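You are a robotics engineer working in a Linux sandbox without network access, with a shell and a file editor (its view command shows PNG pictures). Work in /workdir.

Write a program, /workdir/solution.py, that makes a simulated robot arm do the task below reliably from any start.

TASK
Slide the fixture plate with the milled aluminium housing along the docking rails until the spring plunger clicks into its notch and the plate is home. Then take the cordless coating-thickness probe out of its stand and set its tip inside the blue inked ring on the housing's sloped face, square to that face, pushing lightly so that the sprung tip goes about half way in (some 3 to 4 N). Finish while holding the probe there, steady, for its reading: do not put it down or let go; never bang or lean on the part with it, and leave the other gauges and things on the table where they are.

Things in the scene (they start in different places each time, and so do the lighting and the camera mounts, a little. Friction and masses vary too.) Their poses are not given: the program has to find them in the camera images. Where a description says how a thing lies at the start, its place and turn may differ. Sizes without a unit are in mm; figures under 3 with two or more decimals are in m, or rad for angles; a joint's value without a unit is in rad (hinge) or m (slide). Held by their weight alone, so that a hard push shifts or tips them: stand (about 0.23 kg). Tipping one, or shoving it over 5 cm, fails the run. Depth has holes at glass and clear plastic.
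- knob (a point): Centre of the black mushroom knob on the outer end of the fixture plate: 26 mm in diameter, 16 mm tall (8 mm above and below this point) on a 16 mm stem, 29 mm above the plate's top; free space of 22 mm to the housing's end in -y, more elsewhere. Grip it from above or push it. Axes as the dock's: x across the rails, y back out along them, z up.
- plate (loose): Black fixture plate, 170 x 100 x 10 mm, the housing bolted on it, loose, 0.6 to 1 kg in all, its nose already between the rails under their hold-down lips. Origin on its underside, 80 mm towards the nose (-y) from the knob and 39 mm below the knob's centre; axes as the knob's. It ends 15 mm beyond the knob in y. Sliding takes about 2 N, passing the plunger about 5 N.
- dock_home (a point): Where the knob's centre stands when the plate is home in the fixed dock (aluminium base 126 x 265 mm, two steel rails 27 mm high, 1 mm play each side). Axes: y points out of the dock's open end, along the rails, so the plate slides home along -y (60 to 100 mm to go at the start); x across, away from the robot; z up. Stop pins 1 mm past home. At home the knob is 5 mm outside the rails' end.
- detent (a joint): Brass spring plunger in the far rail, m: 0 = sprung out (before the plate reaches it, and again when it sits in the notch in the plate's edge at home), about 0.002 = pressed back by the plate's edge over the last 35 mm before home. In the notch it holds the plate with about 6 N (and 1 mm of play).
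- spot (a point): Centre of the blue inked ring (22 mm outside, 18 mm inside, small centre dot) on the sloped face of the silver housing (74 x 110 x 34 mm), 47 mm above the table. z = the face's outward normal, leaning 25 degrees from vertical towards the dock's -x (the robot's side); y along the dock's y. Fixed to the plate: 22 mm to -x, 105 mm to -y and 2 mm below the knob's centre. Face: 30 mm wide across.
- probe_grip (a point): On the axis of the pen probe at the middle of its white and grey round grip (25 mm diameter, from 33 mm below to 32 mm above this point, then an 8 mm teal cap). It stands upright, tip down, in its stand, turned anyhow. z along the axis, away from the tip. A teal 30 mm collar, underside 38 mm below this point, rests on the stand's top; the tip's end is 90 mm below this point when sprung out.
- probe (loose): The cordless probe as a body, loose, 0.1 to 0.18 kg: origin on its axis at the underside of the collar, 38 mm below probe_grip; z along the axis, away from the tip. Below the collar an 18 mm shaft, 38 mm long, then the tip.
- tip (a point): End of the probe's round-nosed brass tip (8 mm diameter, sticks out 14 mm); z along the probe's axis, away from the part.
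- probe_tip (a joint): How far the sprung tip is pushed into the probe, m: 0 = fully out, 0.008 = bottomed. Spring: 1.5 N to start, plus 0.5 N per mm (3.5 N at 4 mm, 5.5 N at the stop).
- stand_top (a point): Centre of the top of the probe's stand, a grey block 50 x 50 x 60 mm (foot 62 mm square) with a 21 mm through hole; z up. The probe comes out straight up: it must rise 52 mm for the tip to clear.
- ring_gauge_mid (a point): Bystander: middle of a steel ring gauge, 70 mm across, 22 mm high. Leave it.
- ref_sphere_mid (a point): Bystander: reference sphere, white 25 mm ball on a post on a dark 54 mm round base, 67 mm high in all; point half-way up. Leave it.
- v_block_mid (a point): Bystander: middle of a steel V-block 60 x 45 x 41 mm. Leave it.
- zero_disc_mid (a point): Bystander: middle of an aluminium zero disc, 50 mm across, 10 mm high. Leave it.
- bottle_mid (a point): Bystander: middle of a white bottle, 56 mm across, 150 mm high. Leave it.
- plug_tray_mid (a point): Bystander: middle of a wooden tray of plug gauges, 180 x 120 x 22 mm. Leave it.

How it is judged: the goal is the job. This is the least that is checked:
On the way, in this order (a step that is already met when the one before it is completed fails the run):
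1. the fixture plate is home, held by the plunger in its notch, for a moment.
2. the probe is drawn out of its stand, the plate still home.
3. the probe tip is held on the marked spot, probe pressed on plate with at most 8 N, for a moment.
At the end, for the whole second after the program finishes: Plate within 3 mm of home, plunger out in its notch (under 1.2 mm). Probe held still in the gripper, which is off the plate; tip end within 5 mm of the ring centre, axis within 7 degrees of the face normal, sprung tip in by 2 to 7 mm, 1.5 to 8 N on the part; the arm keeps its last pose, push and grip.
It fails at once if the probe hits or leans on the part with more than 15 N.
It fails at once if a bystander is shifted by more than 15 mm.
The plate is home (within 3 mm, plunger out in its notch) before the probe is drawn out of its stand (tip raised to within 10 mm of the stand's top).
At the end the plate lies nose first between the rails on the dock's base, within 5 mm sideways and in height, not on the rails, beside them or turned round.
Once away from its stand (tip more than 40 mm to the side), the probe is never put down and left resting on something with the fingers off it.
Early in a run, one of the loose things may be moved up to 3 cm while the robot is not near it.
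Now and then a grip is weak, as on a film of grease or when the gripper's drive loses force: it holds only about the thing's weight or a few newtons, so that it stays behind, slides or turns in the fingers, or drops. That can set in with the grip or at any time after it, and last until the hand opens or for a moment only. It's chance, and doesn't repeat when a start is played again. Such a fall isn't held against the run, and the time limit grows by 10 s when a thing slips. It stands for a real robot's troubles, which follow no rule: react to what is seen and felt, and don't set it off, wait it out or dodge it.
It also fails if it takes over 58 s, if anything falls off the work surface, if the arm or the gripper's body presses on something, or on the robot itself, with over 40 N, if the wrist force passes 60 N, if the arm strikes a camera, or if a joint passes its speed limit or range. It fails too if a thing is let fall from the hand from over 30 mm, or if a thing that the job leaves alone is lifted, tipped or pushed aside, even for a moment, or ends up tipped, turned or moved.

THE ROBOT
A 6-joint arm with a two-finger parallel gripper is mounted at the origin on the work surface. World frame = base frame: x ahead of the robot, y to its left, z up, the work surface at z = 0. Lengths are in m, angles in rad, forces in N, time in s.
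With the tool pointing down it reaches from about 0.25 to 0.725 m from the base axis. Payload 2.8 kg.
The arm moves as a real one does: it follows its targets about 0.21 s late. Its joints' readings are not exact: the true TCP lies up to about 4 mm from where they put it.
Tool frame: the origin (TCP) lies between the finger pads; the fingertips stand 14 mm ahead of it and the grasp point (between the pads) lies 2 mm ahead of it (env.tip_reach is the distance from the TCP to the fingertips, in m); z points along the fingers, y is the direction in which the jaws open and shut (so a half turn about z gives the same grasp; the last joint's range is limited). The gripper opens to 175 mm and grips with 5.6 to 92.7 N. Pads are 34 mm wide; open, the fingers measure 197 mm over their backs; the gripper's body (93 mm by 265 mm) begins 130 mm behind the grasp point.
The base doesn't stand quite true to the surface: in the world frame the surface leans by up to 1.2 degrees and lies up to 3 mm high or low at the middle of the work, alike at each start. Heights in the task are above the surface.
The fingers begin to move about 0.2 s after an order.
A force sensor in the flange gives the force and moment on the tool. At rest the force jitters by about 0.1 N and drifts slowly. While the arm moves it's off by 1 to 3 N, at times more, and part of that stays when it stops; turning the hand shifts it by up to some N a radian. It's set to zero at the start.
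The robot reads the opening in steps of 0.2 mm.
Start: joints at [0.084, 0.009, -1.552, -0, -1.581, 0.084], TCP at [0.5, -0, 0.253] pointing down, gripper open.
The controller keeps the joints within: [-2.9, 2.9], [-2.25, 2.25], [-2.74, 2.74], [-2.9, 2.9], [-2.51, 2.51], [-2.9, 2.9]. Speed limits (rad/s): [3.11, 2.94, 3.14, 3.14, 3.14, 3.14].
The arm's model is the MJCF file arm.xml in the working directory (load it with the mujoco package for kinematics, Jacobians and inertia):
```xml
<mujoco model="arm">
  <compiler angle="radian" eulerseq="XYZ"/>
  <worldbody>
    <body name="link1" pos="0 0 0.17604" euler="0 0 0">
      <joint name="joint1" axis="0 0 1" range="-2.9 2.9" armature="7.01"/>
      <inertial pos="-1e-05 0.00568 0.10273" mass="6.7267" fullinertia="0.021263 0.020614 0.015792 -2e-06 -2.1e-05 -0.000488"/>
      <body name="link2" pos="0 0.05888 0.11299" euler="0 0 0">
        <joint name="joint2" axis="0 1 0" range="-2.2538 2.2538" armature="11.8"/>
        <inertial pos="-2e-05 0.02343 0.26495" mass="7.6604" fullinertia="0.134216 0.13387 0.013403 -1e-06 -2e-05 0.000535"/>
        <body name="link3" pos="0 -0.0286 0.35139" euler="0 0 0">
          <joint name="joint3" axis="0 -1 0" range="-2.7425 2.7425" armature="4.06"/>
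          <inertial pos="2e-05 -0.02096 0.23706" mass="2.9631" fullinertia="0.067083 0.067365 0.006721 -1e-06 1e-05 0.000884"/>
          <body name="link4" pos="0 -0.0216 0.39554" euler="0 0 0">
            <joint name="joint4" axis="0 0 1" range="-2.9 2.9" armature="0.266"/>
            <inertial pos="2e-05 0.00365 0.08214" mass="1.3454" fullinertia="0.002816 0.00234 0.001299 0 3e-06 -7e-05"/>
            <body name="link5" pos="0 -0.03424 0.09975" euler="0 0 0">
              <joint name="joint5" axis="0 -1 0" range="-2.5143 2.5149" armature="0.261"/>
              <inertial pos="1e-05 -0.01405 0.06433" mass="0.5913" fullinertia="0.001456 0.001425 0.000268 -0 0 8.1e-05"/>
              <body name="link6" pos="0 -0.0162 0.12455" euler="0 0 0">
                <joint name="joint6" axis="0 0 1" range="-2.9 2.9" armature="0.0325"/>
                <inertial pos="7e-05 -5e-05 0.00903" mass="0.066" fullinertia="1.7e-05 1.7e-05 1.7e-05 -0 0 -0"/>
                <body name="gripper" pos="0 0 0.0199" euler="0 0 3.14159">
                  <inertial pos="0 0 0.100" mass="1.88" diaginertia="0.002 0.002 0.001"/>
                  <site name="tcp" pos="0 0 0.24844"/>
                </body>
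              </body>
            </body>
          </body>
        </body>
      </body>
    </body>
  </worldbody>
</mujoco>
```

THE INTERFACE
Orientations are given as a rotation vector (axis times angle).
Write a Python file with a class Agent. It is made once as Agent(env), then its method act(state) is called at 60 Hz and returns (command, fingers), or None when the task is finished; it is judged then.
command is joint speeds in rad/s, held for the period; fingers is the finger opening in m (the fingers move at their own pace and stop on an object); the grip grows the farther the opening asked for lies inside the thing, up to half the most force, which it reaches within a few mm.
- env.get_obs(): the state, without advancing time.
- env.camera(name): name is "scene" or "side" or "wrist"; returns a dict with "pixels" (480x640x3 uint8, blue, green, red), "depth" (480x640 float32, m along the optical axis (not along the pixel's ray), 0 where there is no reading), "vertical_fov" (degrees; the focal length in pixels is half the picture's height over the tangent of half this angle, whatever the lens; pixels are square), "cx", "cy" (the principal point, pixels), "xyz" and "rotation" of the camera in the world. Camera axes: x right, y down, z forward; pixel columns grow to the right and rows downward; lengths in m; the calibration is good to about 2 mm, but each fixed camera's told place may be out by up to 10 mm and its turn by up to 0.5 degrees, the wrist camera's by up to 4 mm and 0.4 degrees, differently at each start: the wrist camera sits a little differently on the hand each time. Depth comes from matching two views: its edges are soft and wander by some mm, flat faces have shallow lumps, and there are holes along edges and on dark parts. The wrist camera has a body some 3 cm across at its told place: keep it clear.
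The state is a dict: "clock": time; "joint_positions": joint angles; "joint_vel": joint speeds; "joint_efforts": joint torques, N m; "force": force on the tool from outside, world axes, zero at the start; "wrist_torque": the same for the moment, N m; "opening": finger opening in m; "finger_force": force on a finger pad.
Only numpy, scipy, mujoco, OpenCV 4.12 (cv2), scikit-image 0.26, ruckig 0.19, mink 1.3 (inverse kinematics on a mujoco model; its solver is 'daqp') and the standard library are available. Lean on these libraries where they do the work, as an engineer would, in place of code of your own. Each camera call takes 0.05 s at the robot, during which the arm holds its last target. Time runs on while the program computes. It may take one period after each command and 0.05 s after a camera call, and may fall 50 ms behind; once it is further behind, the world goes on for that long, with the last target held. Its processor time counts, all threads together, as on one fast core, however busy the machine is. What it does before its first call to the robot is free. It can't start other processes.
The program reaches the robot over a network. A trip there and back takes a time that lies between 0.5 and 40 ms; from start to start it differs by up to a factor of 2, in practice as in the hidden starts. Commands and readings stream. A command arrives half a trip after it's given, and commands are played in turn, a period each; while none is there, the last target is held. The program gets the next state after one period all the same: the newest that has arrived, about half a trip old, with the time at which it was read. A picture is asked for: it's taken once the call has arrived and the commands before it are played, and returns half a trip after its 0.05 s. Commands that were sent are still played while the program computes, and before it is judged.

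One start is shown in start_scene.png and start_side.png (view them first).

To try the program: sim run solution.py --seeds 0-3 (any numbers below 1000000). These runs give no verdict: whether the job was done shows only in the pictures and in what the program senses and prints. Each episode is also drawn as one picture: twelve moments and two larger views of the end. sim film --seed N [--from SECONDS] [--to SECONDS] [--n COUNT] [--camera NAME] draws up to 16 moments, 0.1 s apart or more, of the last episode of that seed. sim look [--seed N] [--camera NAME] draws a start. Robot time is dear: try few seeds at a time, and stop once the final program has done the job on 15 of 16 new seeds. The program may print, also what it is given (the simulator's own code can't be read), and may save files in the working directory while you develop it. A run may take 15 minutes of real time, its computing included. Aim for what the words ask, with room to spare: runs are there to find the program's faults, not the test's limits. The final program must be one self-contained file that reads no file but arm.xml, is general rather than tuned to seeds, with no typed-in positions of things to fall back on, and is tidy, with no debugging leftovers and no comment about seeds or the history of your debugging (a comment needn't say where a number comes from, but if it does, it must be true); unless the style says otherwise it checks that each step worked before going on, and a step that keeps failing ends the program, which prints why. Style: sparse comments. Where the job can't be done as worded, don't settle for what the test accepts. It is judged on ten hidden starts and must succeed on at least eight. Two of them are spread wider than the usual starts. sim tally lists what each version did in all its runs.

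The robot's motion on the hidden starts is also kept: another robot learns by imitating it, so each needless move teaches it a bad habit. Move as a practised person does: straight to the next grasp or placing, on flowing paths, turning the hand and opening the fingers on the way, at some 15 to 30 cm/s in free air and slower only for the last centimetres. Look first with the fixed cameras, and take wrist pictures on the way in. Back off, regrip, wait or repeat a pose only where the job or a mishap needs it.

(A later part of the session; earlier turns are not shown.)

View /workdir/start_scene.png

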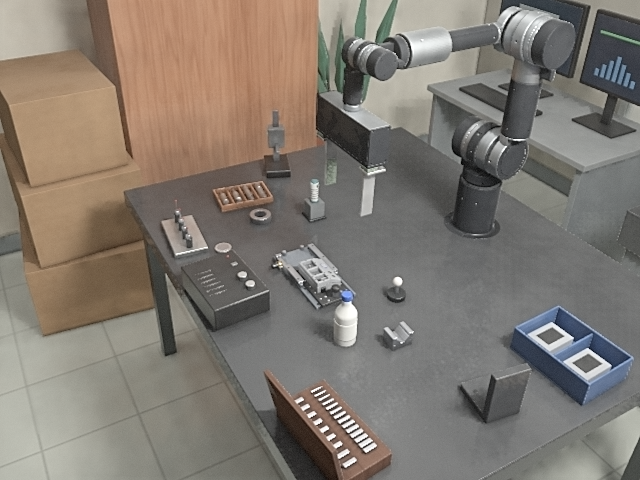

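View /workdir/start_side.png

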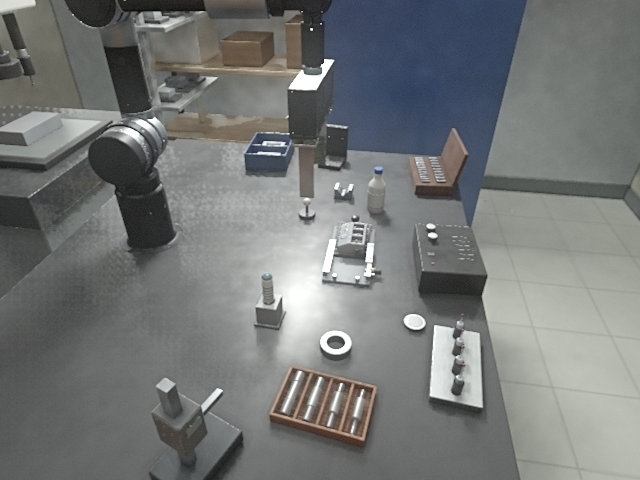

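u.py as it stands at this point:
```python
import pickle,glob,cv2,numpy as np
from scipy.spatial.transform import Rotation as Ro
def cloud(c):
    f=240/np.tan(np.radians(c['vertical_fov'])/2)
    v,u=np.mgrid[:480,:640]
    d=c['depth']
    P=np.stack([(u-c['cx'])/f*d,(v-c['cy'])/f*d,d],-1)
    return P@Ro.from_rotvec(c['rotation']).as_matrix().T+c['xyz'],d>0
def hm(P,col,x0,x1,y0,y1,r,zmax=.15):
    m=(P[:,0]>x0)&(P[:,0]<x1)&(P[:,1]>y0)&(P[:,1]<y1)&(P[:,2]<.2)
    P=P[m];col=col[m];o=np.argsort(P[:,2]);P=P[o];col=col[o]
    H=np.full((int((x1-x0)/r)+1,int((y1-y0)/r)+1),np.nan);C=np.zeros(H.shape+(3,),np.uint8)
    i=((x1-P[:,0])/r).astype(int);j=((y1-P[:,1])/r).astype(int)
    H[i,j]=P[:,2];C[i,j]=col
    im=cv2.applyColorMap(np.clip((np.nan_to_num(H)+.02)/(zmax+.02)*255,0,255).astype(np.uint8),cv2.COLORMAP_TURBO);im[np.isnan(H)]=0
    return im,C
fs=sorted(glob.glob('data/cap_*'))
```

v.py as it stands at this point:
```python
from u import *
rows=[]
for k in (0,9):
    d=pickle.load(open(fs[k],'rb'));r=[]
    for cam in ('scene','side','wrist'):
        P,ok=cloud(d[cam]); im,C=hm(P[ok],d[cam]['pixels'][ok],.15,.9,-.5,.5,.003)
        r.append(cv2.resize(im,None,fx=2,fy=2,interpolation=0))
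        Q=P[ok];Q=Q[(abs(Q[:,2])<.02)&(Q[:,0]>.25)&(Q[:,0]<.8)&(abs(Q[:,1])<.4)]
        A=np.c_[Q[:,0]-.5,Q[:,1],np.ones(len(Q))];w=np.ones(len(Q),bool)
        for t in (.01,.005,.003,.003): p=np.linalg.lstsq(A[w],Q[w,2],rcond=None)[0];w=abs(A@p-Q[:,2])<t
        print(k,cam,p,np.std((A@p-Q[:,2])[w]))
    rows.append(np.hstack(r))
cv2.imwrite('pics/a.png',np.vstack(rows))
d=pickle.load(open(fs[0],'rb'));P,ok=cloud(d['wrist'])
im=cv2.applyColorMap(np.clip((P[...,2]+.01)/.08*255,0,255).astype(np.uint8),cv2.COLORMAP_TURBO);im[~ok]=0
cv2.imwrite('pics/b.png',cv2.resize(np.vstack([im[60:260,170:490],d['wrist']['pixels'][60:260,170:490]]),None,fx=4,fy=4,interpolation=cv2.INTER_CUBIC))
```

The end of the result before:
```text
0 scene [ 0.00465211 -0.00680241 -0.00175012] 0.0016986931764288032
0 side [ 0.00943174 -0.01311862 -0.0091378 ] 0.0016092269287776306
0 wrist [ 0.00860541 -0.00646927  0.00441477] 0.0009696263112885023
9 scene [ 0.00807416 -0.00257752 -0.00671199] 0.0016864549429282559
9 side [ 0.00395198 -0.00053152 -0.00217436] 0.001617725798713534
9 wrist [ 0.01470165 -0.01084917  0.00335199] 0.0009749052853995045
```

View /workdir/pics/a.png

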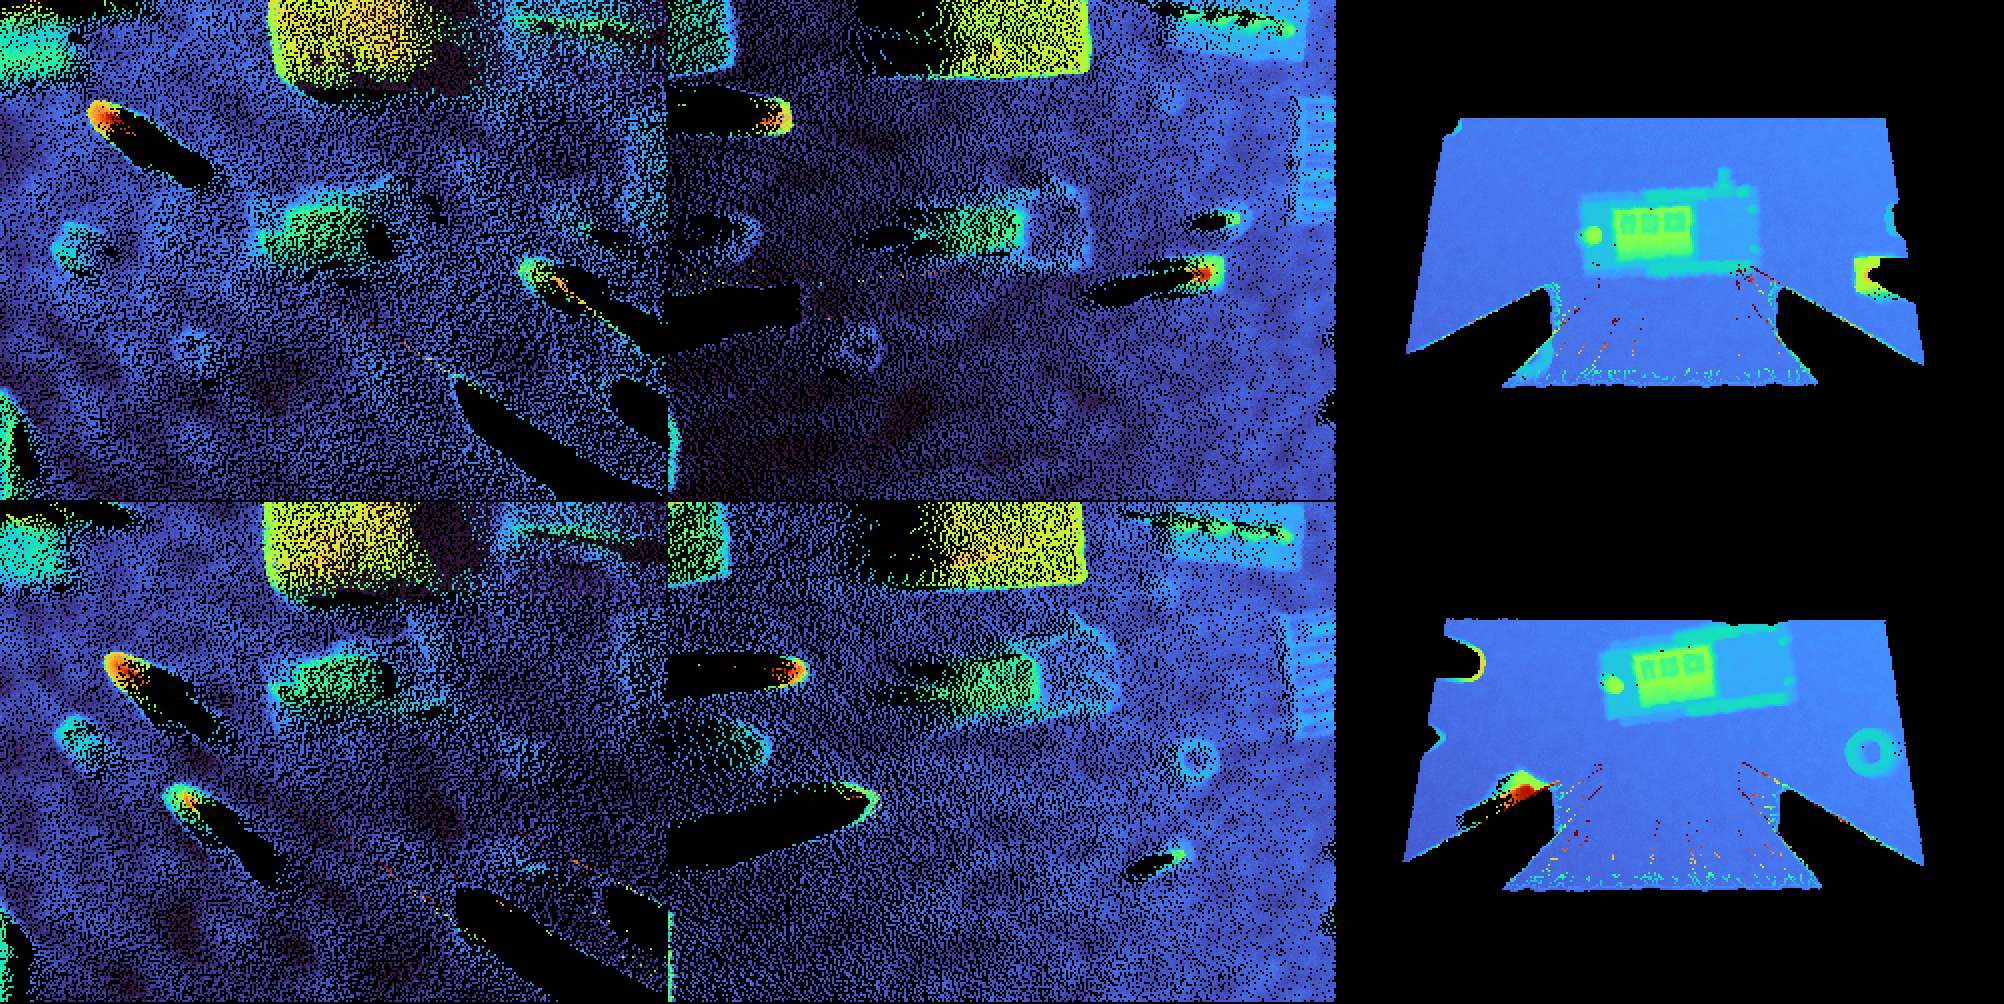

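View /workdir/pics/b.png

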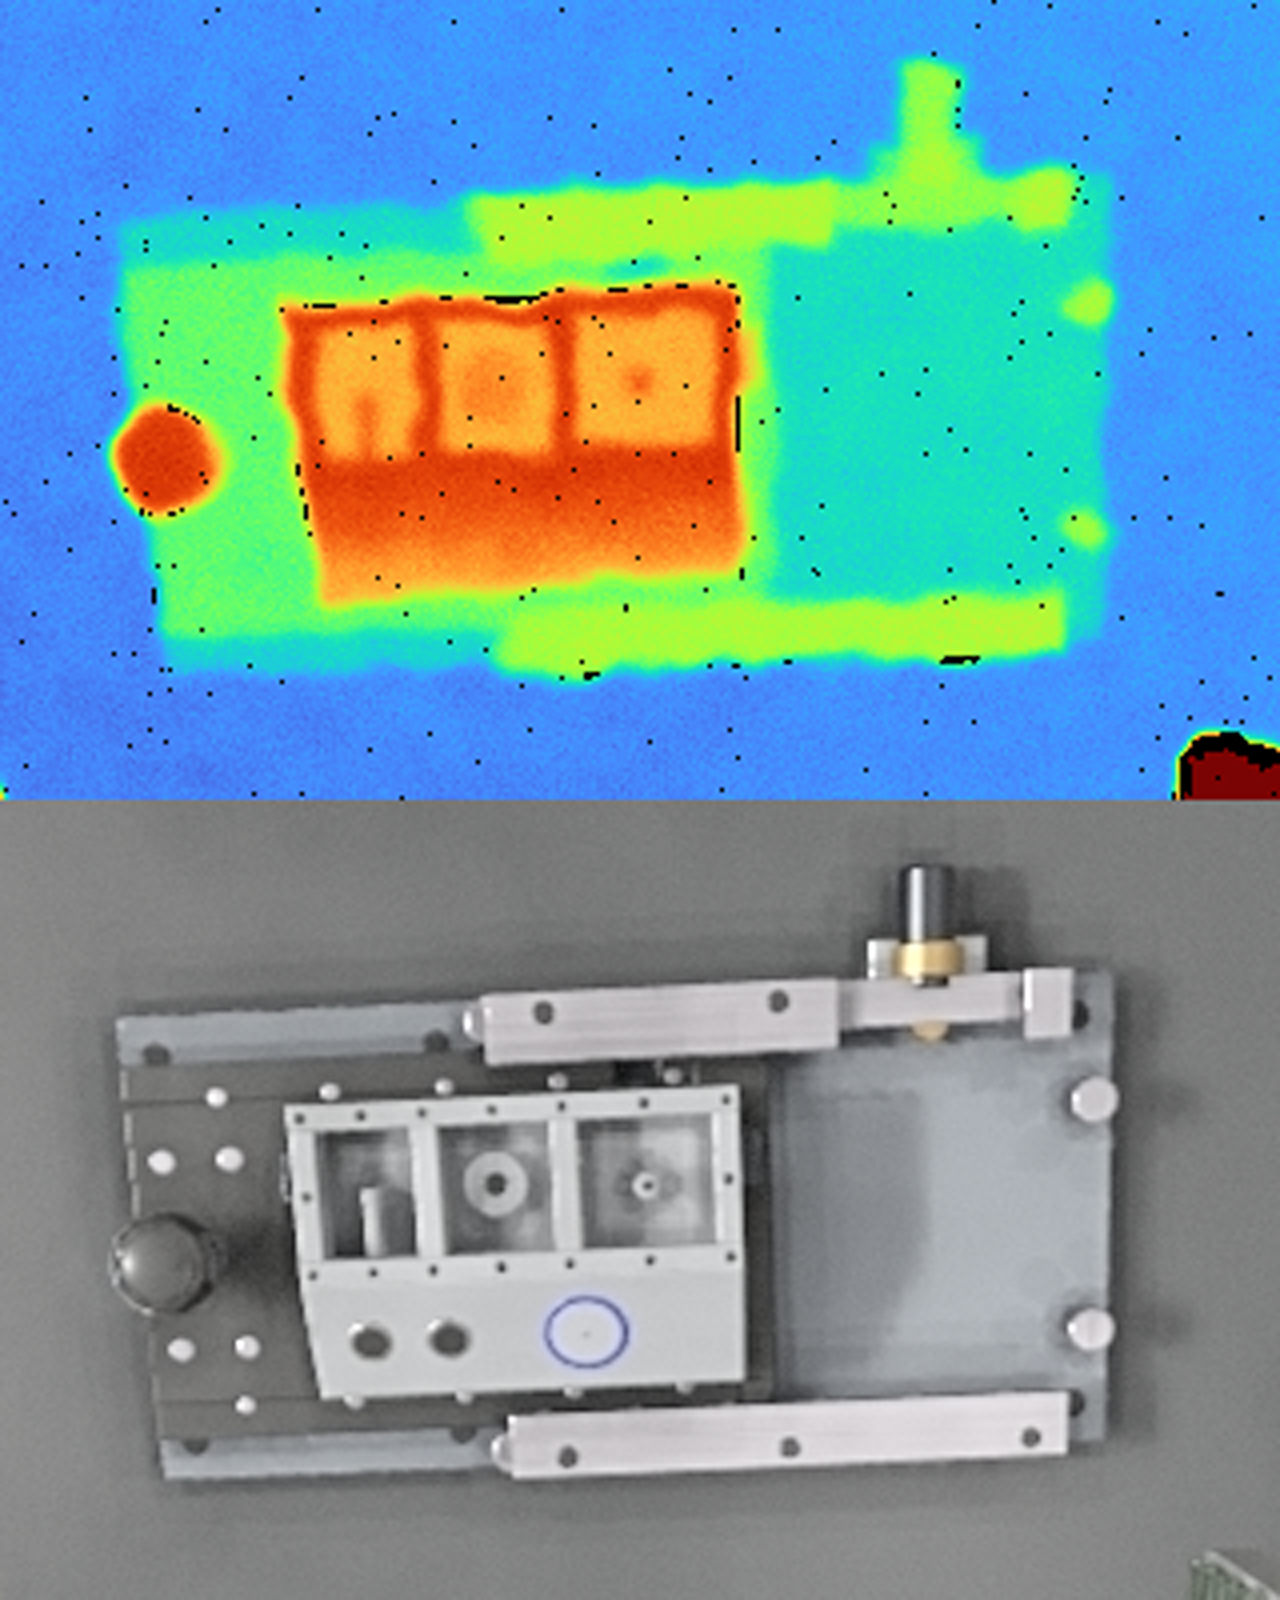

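```bash
cd /workdir; cat > v.py <<'E'
from u import *
from scipy import ndimage as ni
def plane(Q):
    Q=Q[(abs(Q[:,2])<.025)&(Q[:,0]>.25)&(Q[:,0]<.8)&(abs(Q[:,1])<.4)]
    A=np.c_[Q[:,0],Q[:,1],np.ones(len(Q))];w=np.ones(len(Q),bool)
    for t in (.01,.005,.003,.002,.002): p=np.linalg.lstsq(A[w],Q[w,2],rcond=None)[0];w=abs(A@p-Q[:,2])<t
    return p
tiles=[];out=[]
for k,f in enumerate(fs):
    d=pickle.load(open(f,'rb'))
    c=d['wrist'];P,ok=cloud(c);p=plane(P[ok]);h=P[...,2]-P[...,0]*p[0]-P[...,1]*p[1]-p[2]
    lab=cv2.cvtColor(c['pixels'],cv2.COLOR_BGR2LAB).astype(float)
    m=(lab[...,2]<118)&(abs(h-.047)<.012)&ok
    ring=P[m].mean(0)
    top=((h>.045)&(h<.065)&ok); L,n=ni.label(top)
    cs=[P[L==i].mean(0) for i in range(1,n+1) if 200<(L==i).sum()<900]
    kn=min(cs,key=lambda q:abs(np.linalg.norm((q-ring)[:2])-.1073))
    v=(kn-ring)[:2];yaw=np.arctan2(v[1],v[0])-np.arctan2(105,22)
    print(k,p.round(4),m.sum(),ring.round(4),h[m].mean().round(4),kn.round(4),np.linalg.norm(v).round(4),np.degrees(yaw).round(1))
    if k in(0,6,8,10):
        R=np.array([[np.cos(yaw),-np.sin(yaw)],[np.sin(yaw),np.cos(yaw)]])
        l=(P[...,:2]-ring[:2])@R+[-.022,-.105]
        from scipy.interpolate import griddata
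        s=ok&(h<.08)&(abs(l[...,0])<.12)&(abs(l[...,1]+.11)<.18)
        gx,gy=np.meshgrid(np.arange(100,-80,-.5)*1e-3,np.arange(50,-270,-.5)*1e-3,indexing='ij')
        H=griddata(l[s],h[s],(gx,gy),'nearest');C=griddata(l[s],c['pixels'][s],(gx,gy),'nearest')
        im=cv2.applyColorMap(np.clip((H)/.06*255,0,255).astype(np.uint8),cv2.COLORMAP_TURBO)
        out.append(np.hstack([im,C]))
        if k==0:
            np.set_printoptions(linewidth=250)
            for y in(0,-.05,-.105,-.14,-.18,-.2,-.225): print(y,(H[::8,int((50-y*1e3)*2)]*1e3).round().astype(int))
            for x in(.057,.024,0,-.024,-.057): print(x,(H[int((100-x*1e3)*2),::10]*1e3).round().astype(int))
    for cam in('scene','side'):
        c=d[cam];P,ok=cloud(c);hsv=cv2.cvtColor(c['pixels'],cv2.COLOR_BGR2HSV)
        b=c['pixels'].astype(float)
        t=np.minimum(b[...,0],b[...,1])-b[...,2]-abs(b[...,0]-b[...,1])*.5
        reg=ni.binary_dilation(ok&(P[...,0]>.2)&(P[...,0]<.75)&(abs(P[...,1])<.45)&(abs(P[...,2]-.125)<.02),iterations=2)
        t=ni.gaussian_filter(t,1)*reg;v,u=np.unravel_index(t.argmax(),t.shape)
        print('   ',cam,t.max().round(),P[v,u].round(3),b[v,u])
        tiles.append(cv2.resize(c['pixels'][v-15:v+55,u-25:u+25],None,fx=4,fy=4))
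cv2.imwrite('pics/a.png',np.vstack(out))
cv2.imwrite('pics/b.png',np.vstack([np.hstack(tiles[i:i+8]) for i in (0,8,16)]))
E
python3 v.py
```

View /workdir/pics/a.png

View /workdir/pics/b.png

```text
0 [ 0.0086 -0.0065  0.0001] 236 [0.5289 0.0069 0.0516] 0.047 [0.5474 0.1115 0.057 ] 0.1062 1.8
0 [ 0 -1 -1  1  0  1  1  0 -2  1 11  9 12 15 20 21 21 20 20 19 19 20 25 55 55 55 55 55 47 22 21 20 20 20 20 21 22 22 17 10  7  3  1  1  1]
-0.05 [ 2  0  2  1  0  0 -1 -2 -1  4  9 10 14 19 19 22 39 51 41 40 39 40 46 46 45 48 54 53 53 51 50 47 43 41 41 34 20 19 13  9 10  3  1  2  1]
-0.105 [ 1 -1  0  0 -1  1  0  1  6 19 25 28 27 25 21 28 49 48 45 42 41 41 43 42 41 51 54 53 52 51 49 46 43 41 35 23 22 27 29 28 29 23  8  1  0]
-0.14 [-1  1  0  0 -1  0  0  1  2 13 25 27 25 26 22 31 46 53 52 51 51 51 53 53 53 53 54 52 52 50 49 48 44 41 30 22 22 26 27 25 20 10  1 -1  0]
-0.18 [ 0  1 -1 -2  1  0 -1  1  3 12 22 19 17 11  9  9  8  9 10 10 10 11 11 10 10 10  8 11  9 10 10 10 10  9  9 12 13 26 25 26 20 13  3 -1 -2]
-0.2 [ 1  5 15 21 22 20 19 22 23 24 24 23 18 11  8 10 11 10  9 10 11 11 10 10  9 11 11 10 11 11 11 11 11 10 10 12 13 27 24 27 26 19  7  1  1]
-0.225 [-1  1  0  0 -1  1  0 -1  4 22 27 25 25 14  9 10 11 11 10 11 10 11 11 12 11 11 10 10 11 10 10  9  9  9  9 11 10 26 28 26 25 16  5  0  0]
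0.057 [ 0  1  0  0  1 -2  5  8 11  9 10 10  9  8 11 11 11  9 11 11 10 11 11  9  9 15 23 25 27 28 26 26 26 27 26 26 28 28 27 25 26 28 27 28 26 22 22 23 21 22 23 21 21 23 26 26 24 14  9  9  1 -1  0  1]
0.024 [ 1  1  1  2 -1  1  8 18 22 20 19 21 20 19 20 26 40 50 47 39 40 40 39 49 48 39 43 42 40 41 53 42 40 39 39 41 39 40 51 44 32 13 10  9 10  9 10 11  9 10 10 11 11 11 11 11 10 10 13 10  2  0  1  0]
0 [ 0  0 -1 -1  5 11 21 43 49 54 55 55 52 21 19 23 33 50 51 42 48 42 44 51 50 41 43 43 43 46 54 51 47 46 45 43 45 46 53 26 19 17 12 10 11 10 10 10  9 10 11  7 10  9  9 11 11  9 10  7  1  1  0  0]
-0.024 [-1  0 -1 -1  1  0  6 15 21 21 20 21 18 20 20 21 27 38 47 48 47 46 45 46 47 45 45 47 47 47 45 46 47 45 48 46 47 46 48 42 22 16  9  9  9 11 10 10 11 10 11 12 11 11 12  9  8 14 16 11  3  0  0  0]
-0.057 [ 1  0  1  1  0  1  1  8 10 11 10  9 11  9  9 10 10 11 10  9  9 11 10 12 10 12 22 25 26 26 27 28 27 26 27 25 25 26 25 25 27 25 27 26 26 24 26 27 26 27 25 26 27 25 26 26 26 17  7  7  2  0 -1  0]
    scene 14.0 [1.305 1.249 1.122] [131. 134. 112.]
    side 25.0 [ 0.489 -0.308  0.129] [154. 153. 126.]
1 [ 0.0092 -0.0041 -0.0043] 208 [0.5047 0.1173 0.0482] 0.0484 [0.55   0.2124 0.0534] 0.1054 -13.6
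    scene 33.0 [1.287 1.254 1.138] [175. 172. 134.]
    side 8.0 [ 0.657 -1.026  0.738] [93. 92. 81.]
2 [ 0.0105 -0.0125 -0.0048] 186 [0.4678 0.0789 0.0465] 0.0473 [0.5111 0.175  0.0516] 0.1054 -12.4
    scene -0.0 [ 1.072 -1.713  0.498] [202. 210. 221.]
Traceback (most recent call last):
  File "/workdir/v.py", line 40, in <module>
    tiles.append(cv2.resize(c['pixels'][v-15:v+55,u-25:u+25],None,fx=4,fy=4))
                 ~~~~~~~~~~^^^^^^^^^^^^^^^^^^^^^^^^^^^^^^^^^^^^^^^^^^^^^^^^^
cv2.error: OpenCV(4.12.0) /io/opencv/modules/imgproc/src/resize.cpp:4208: error: (-215:Assertion failed) !ssize.empty() in function 'resize'
```

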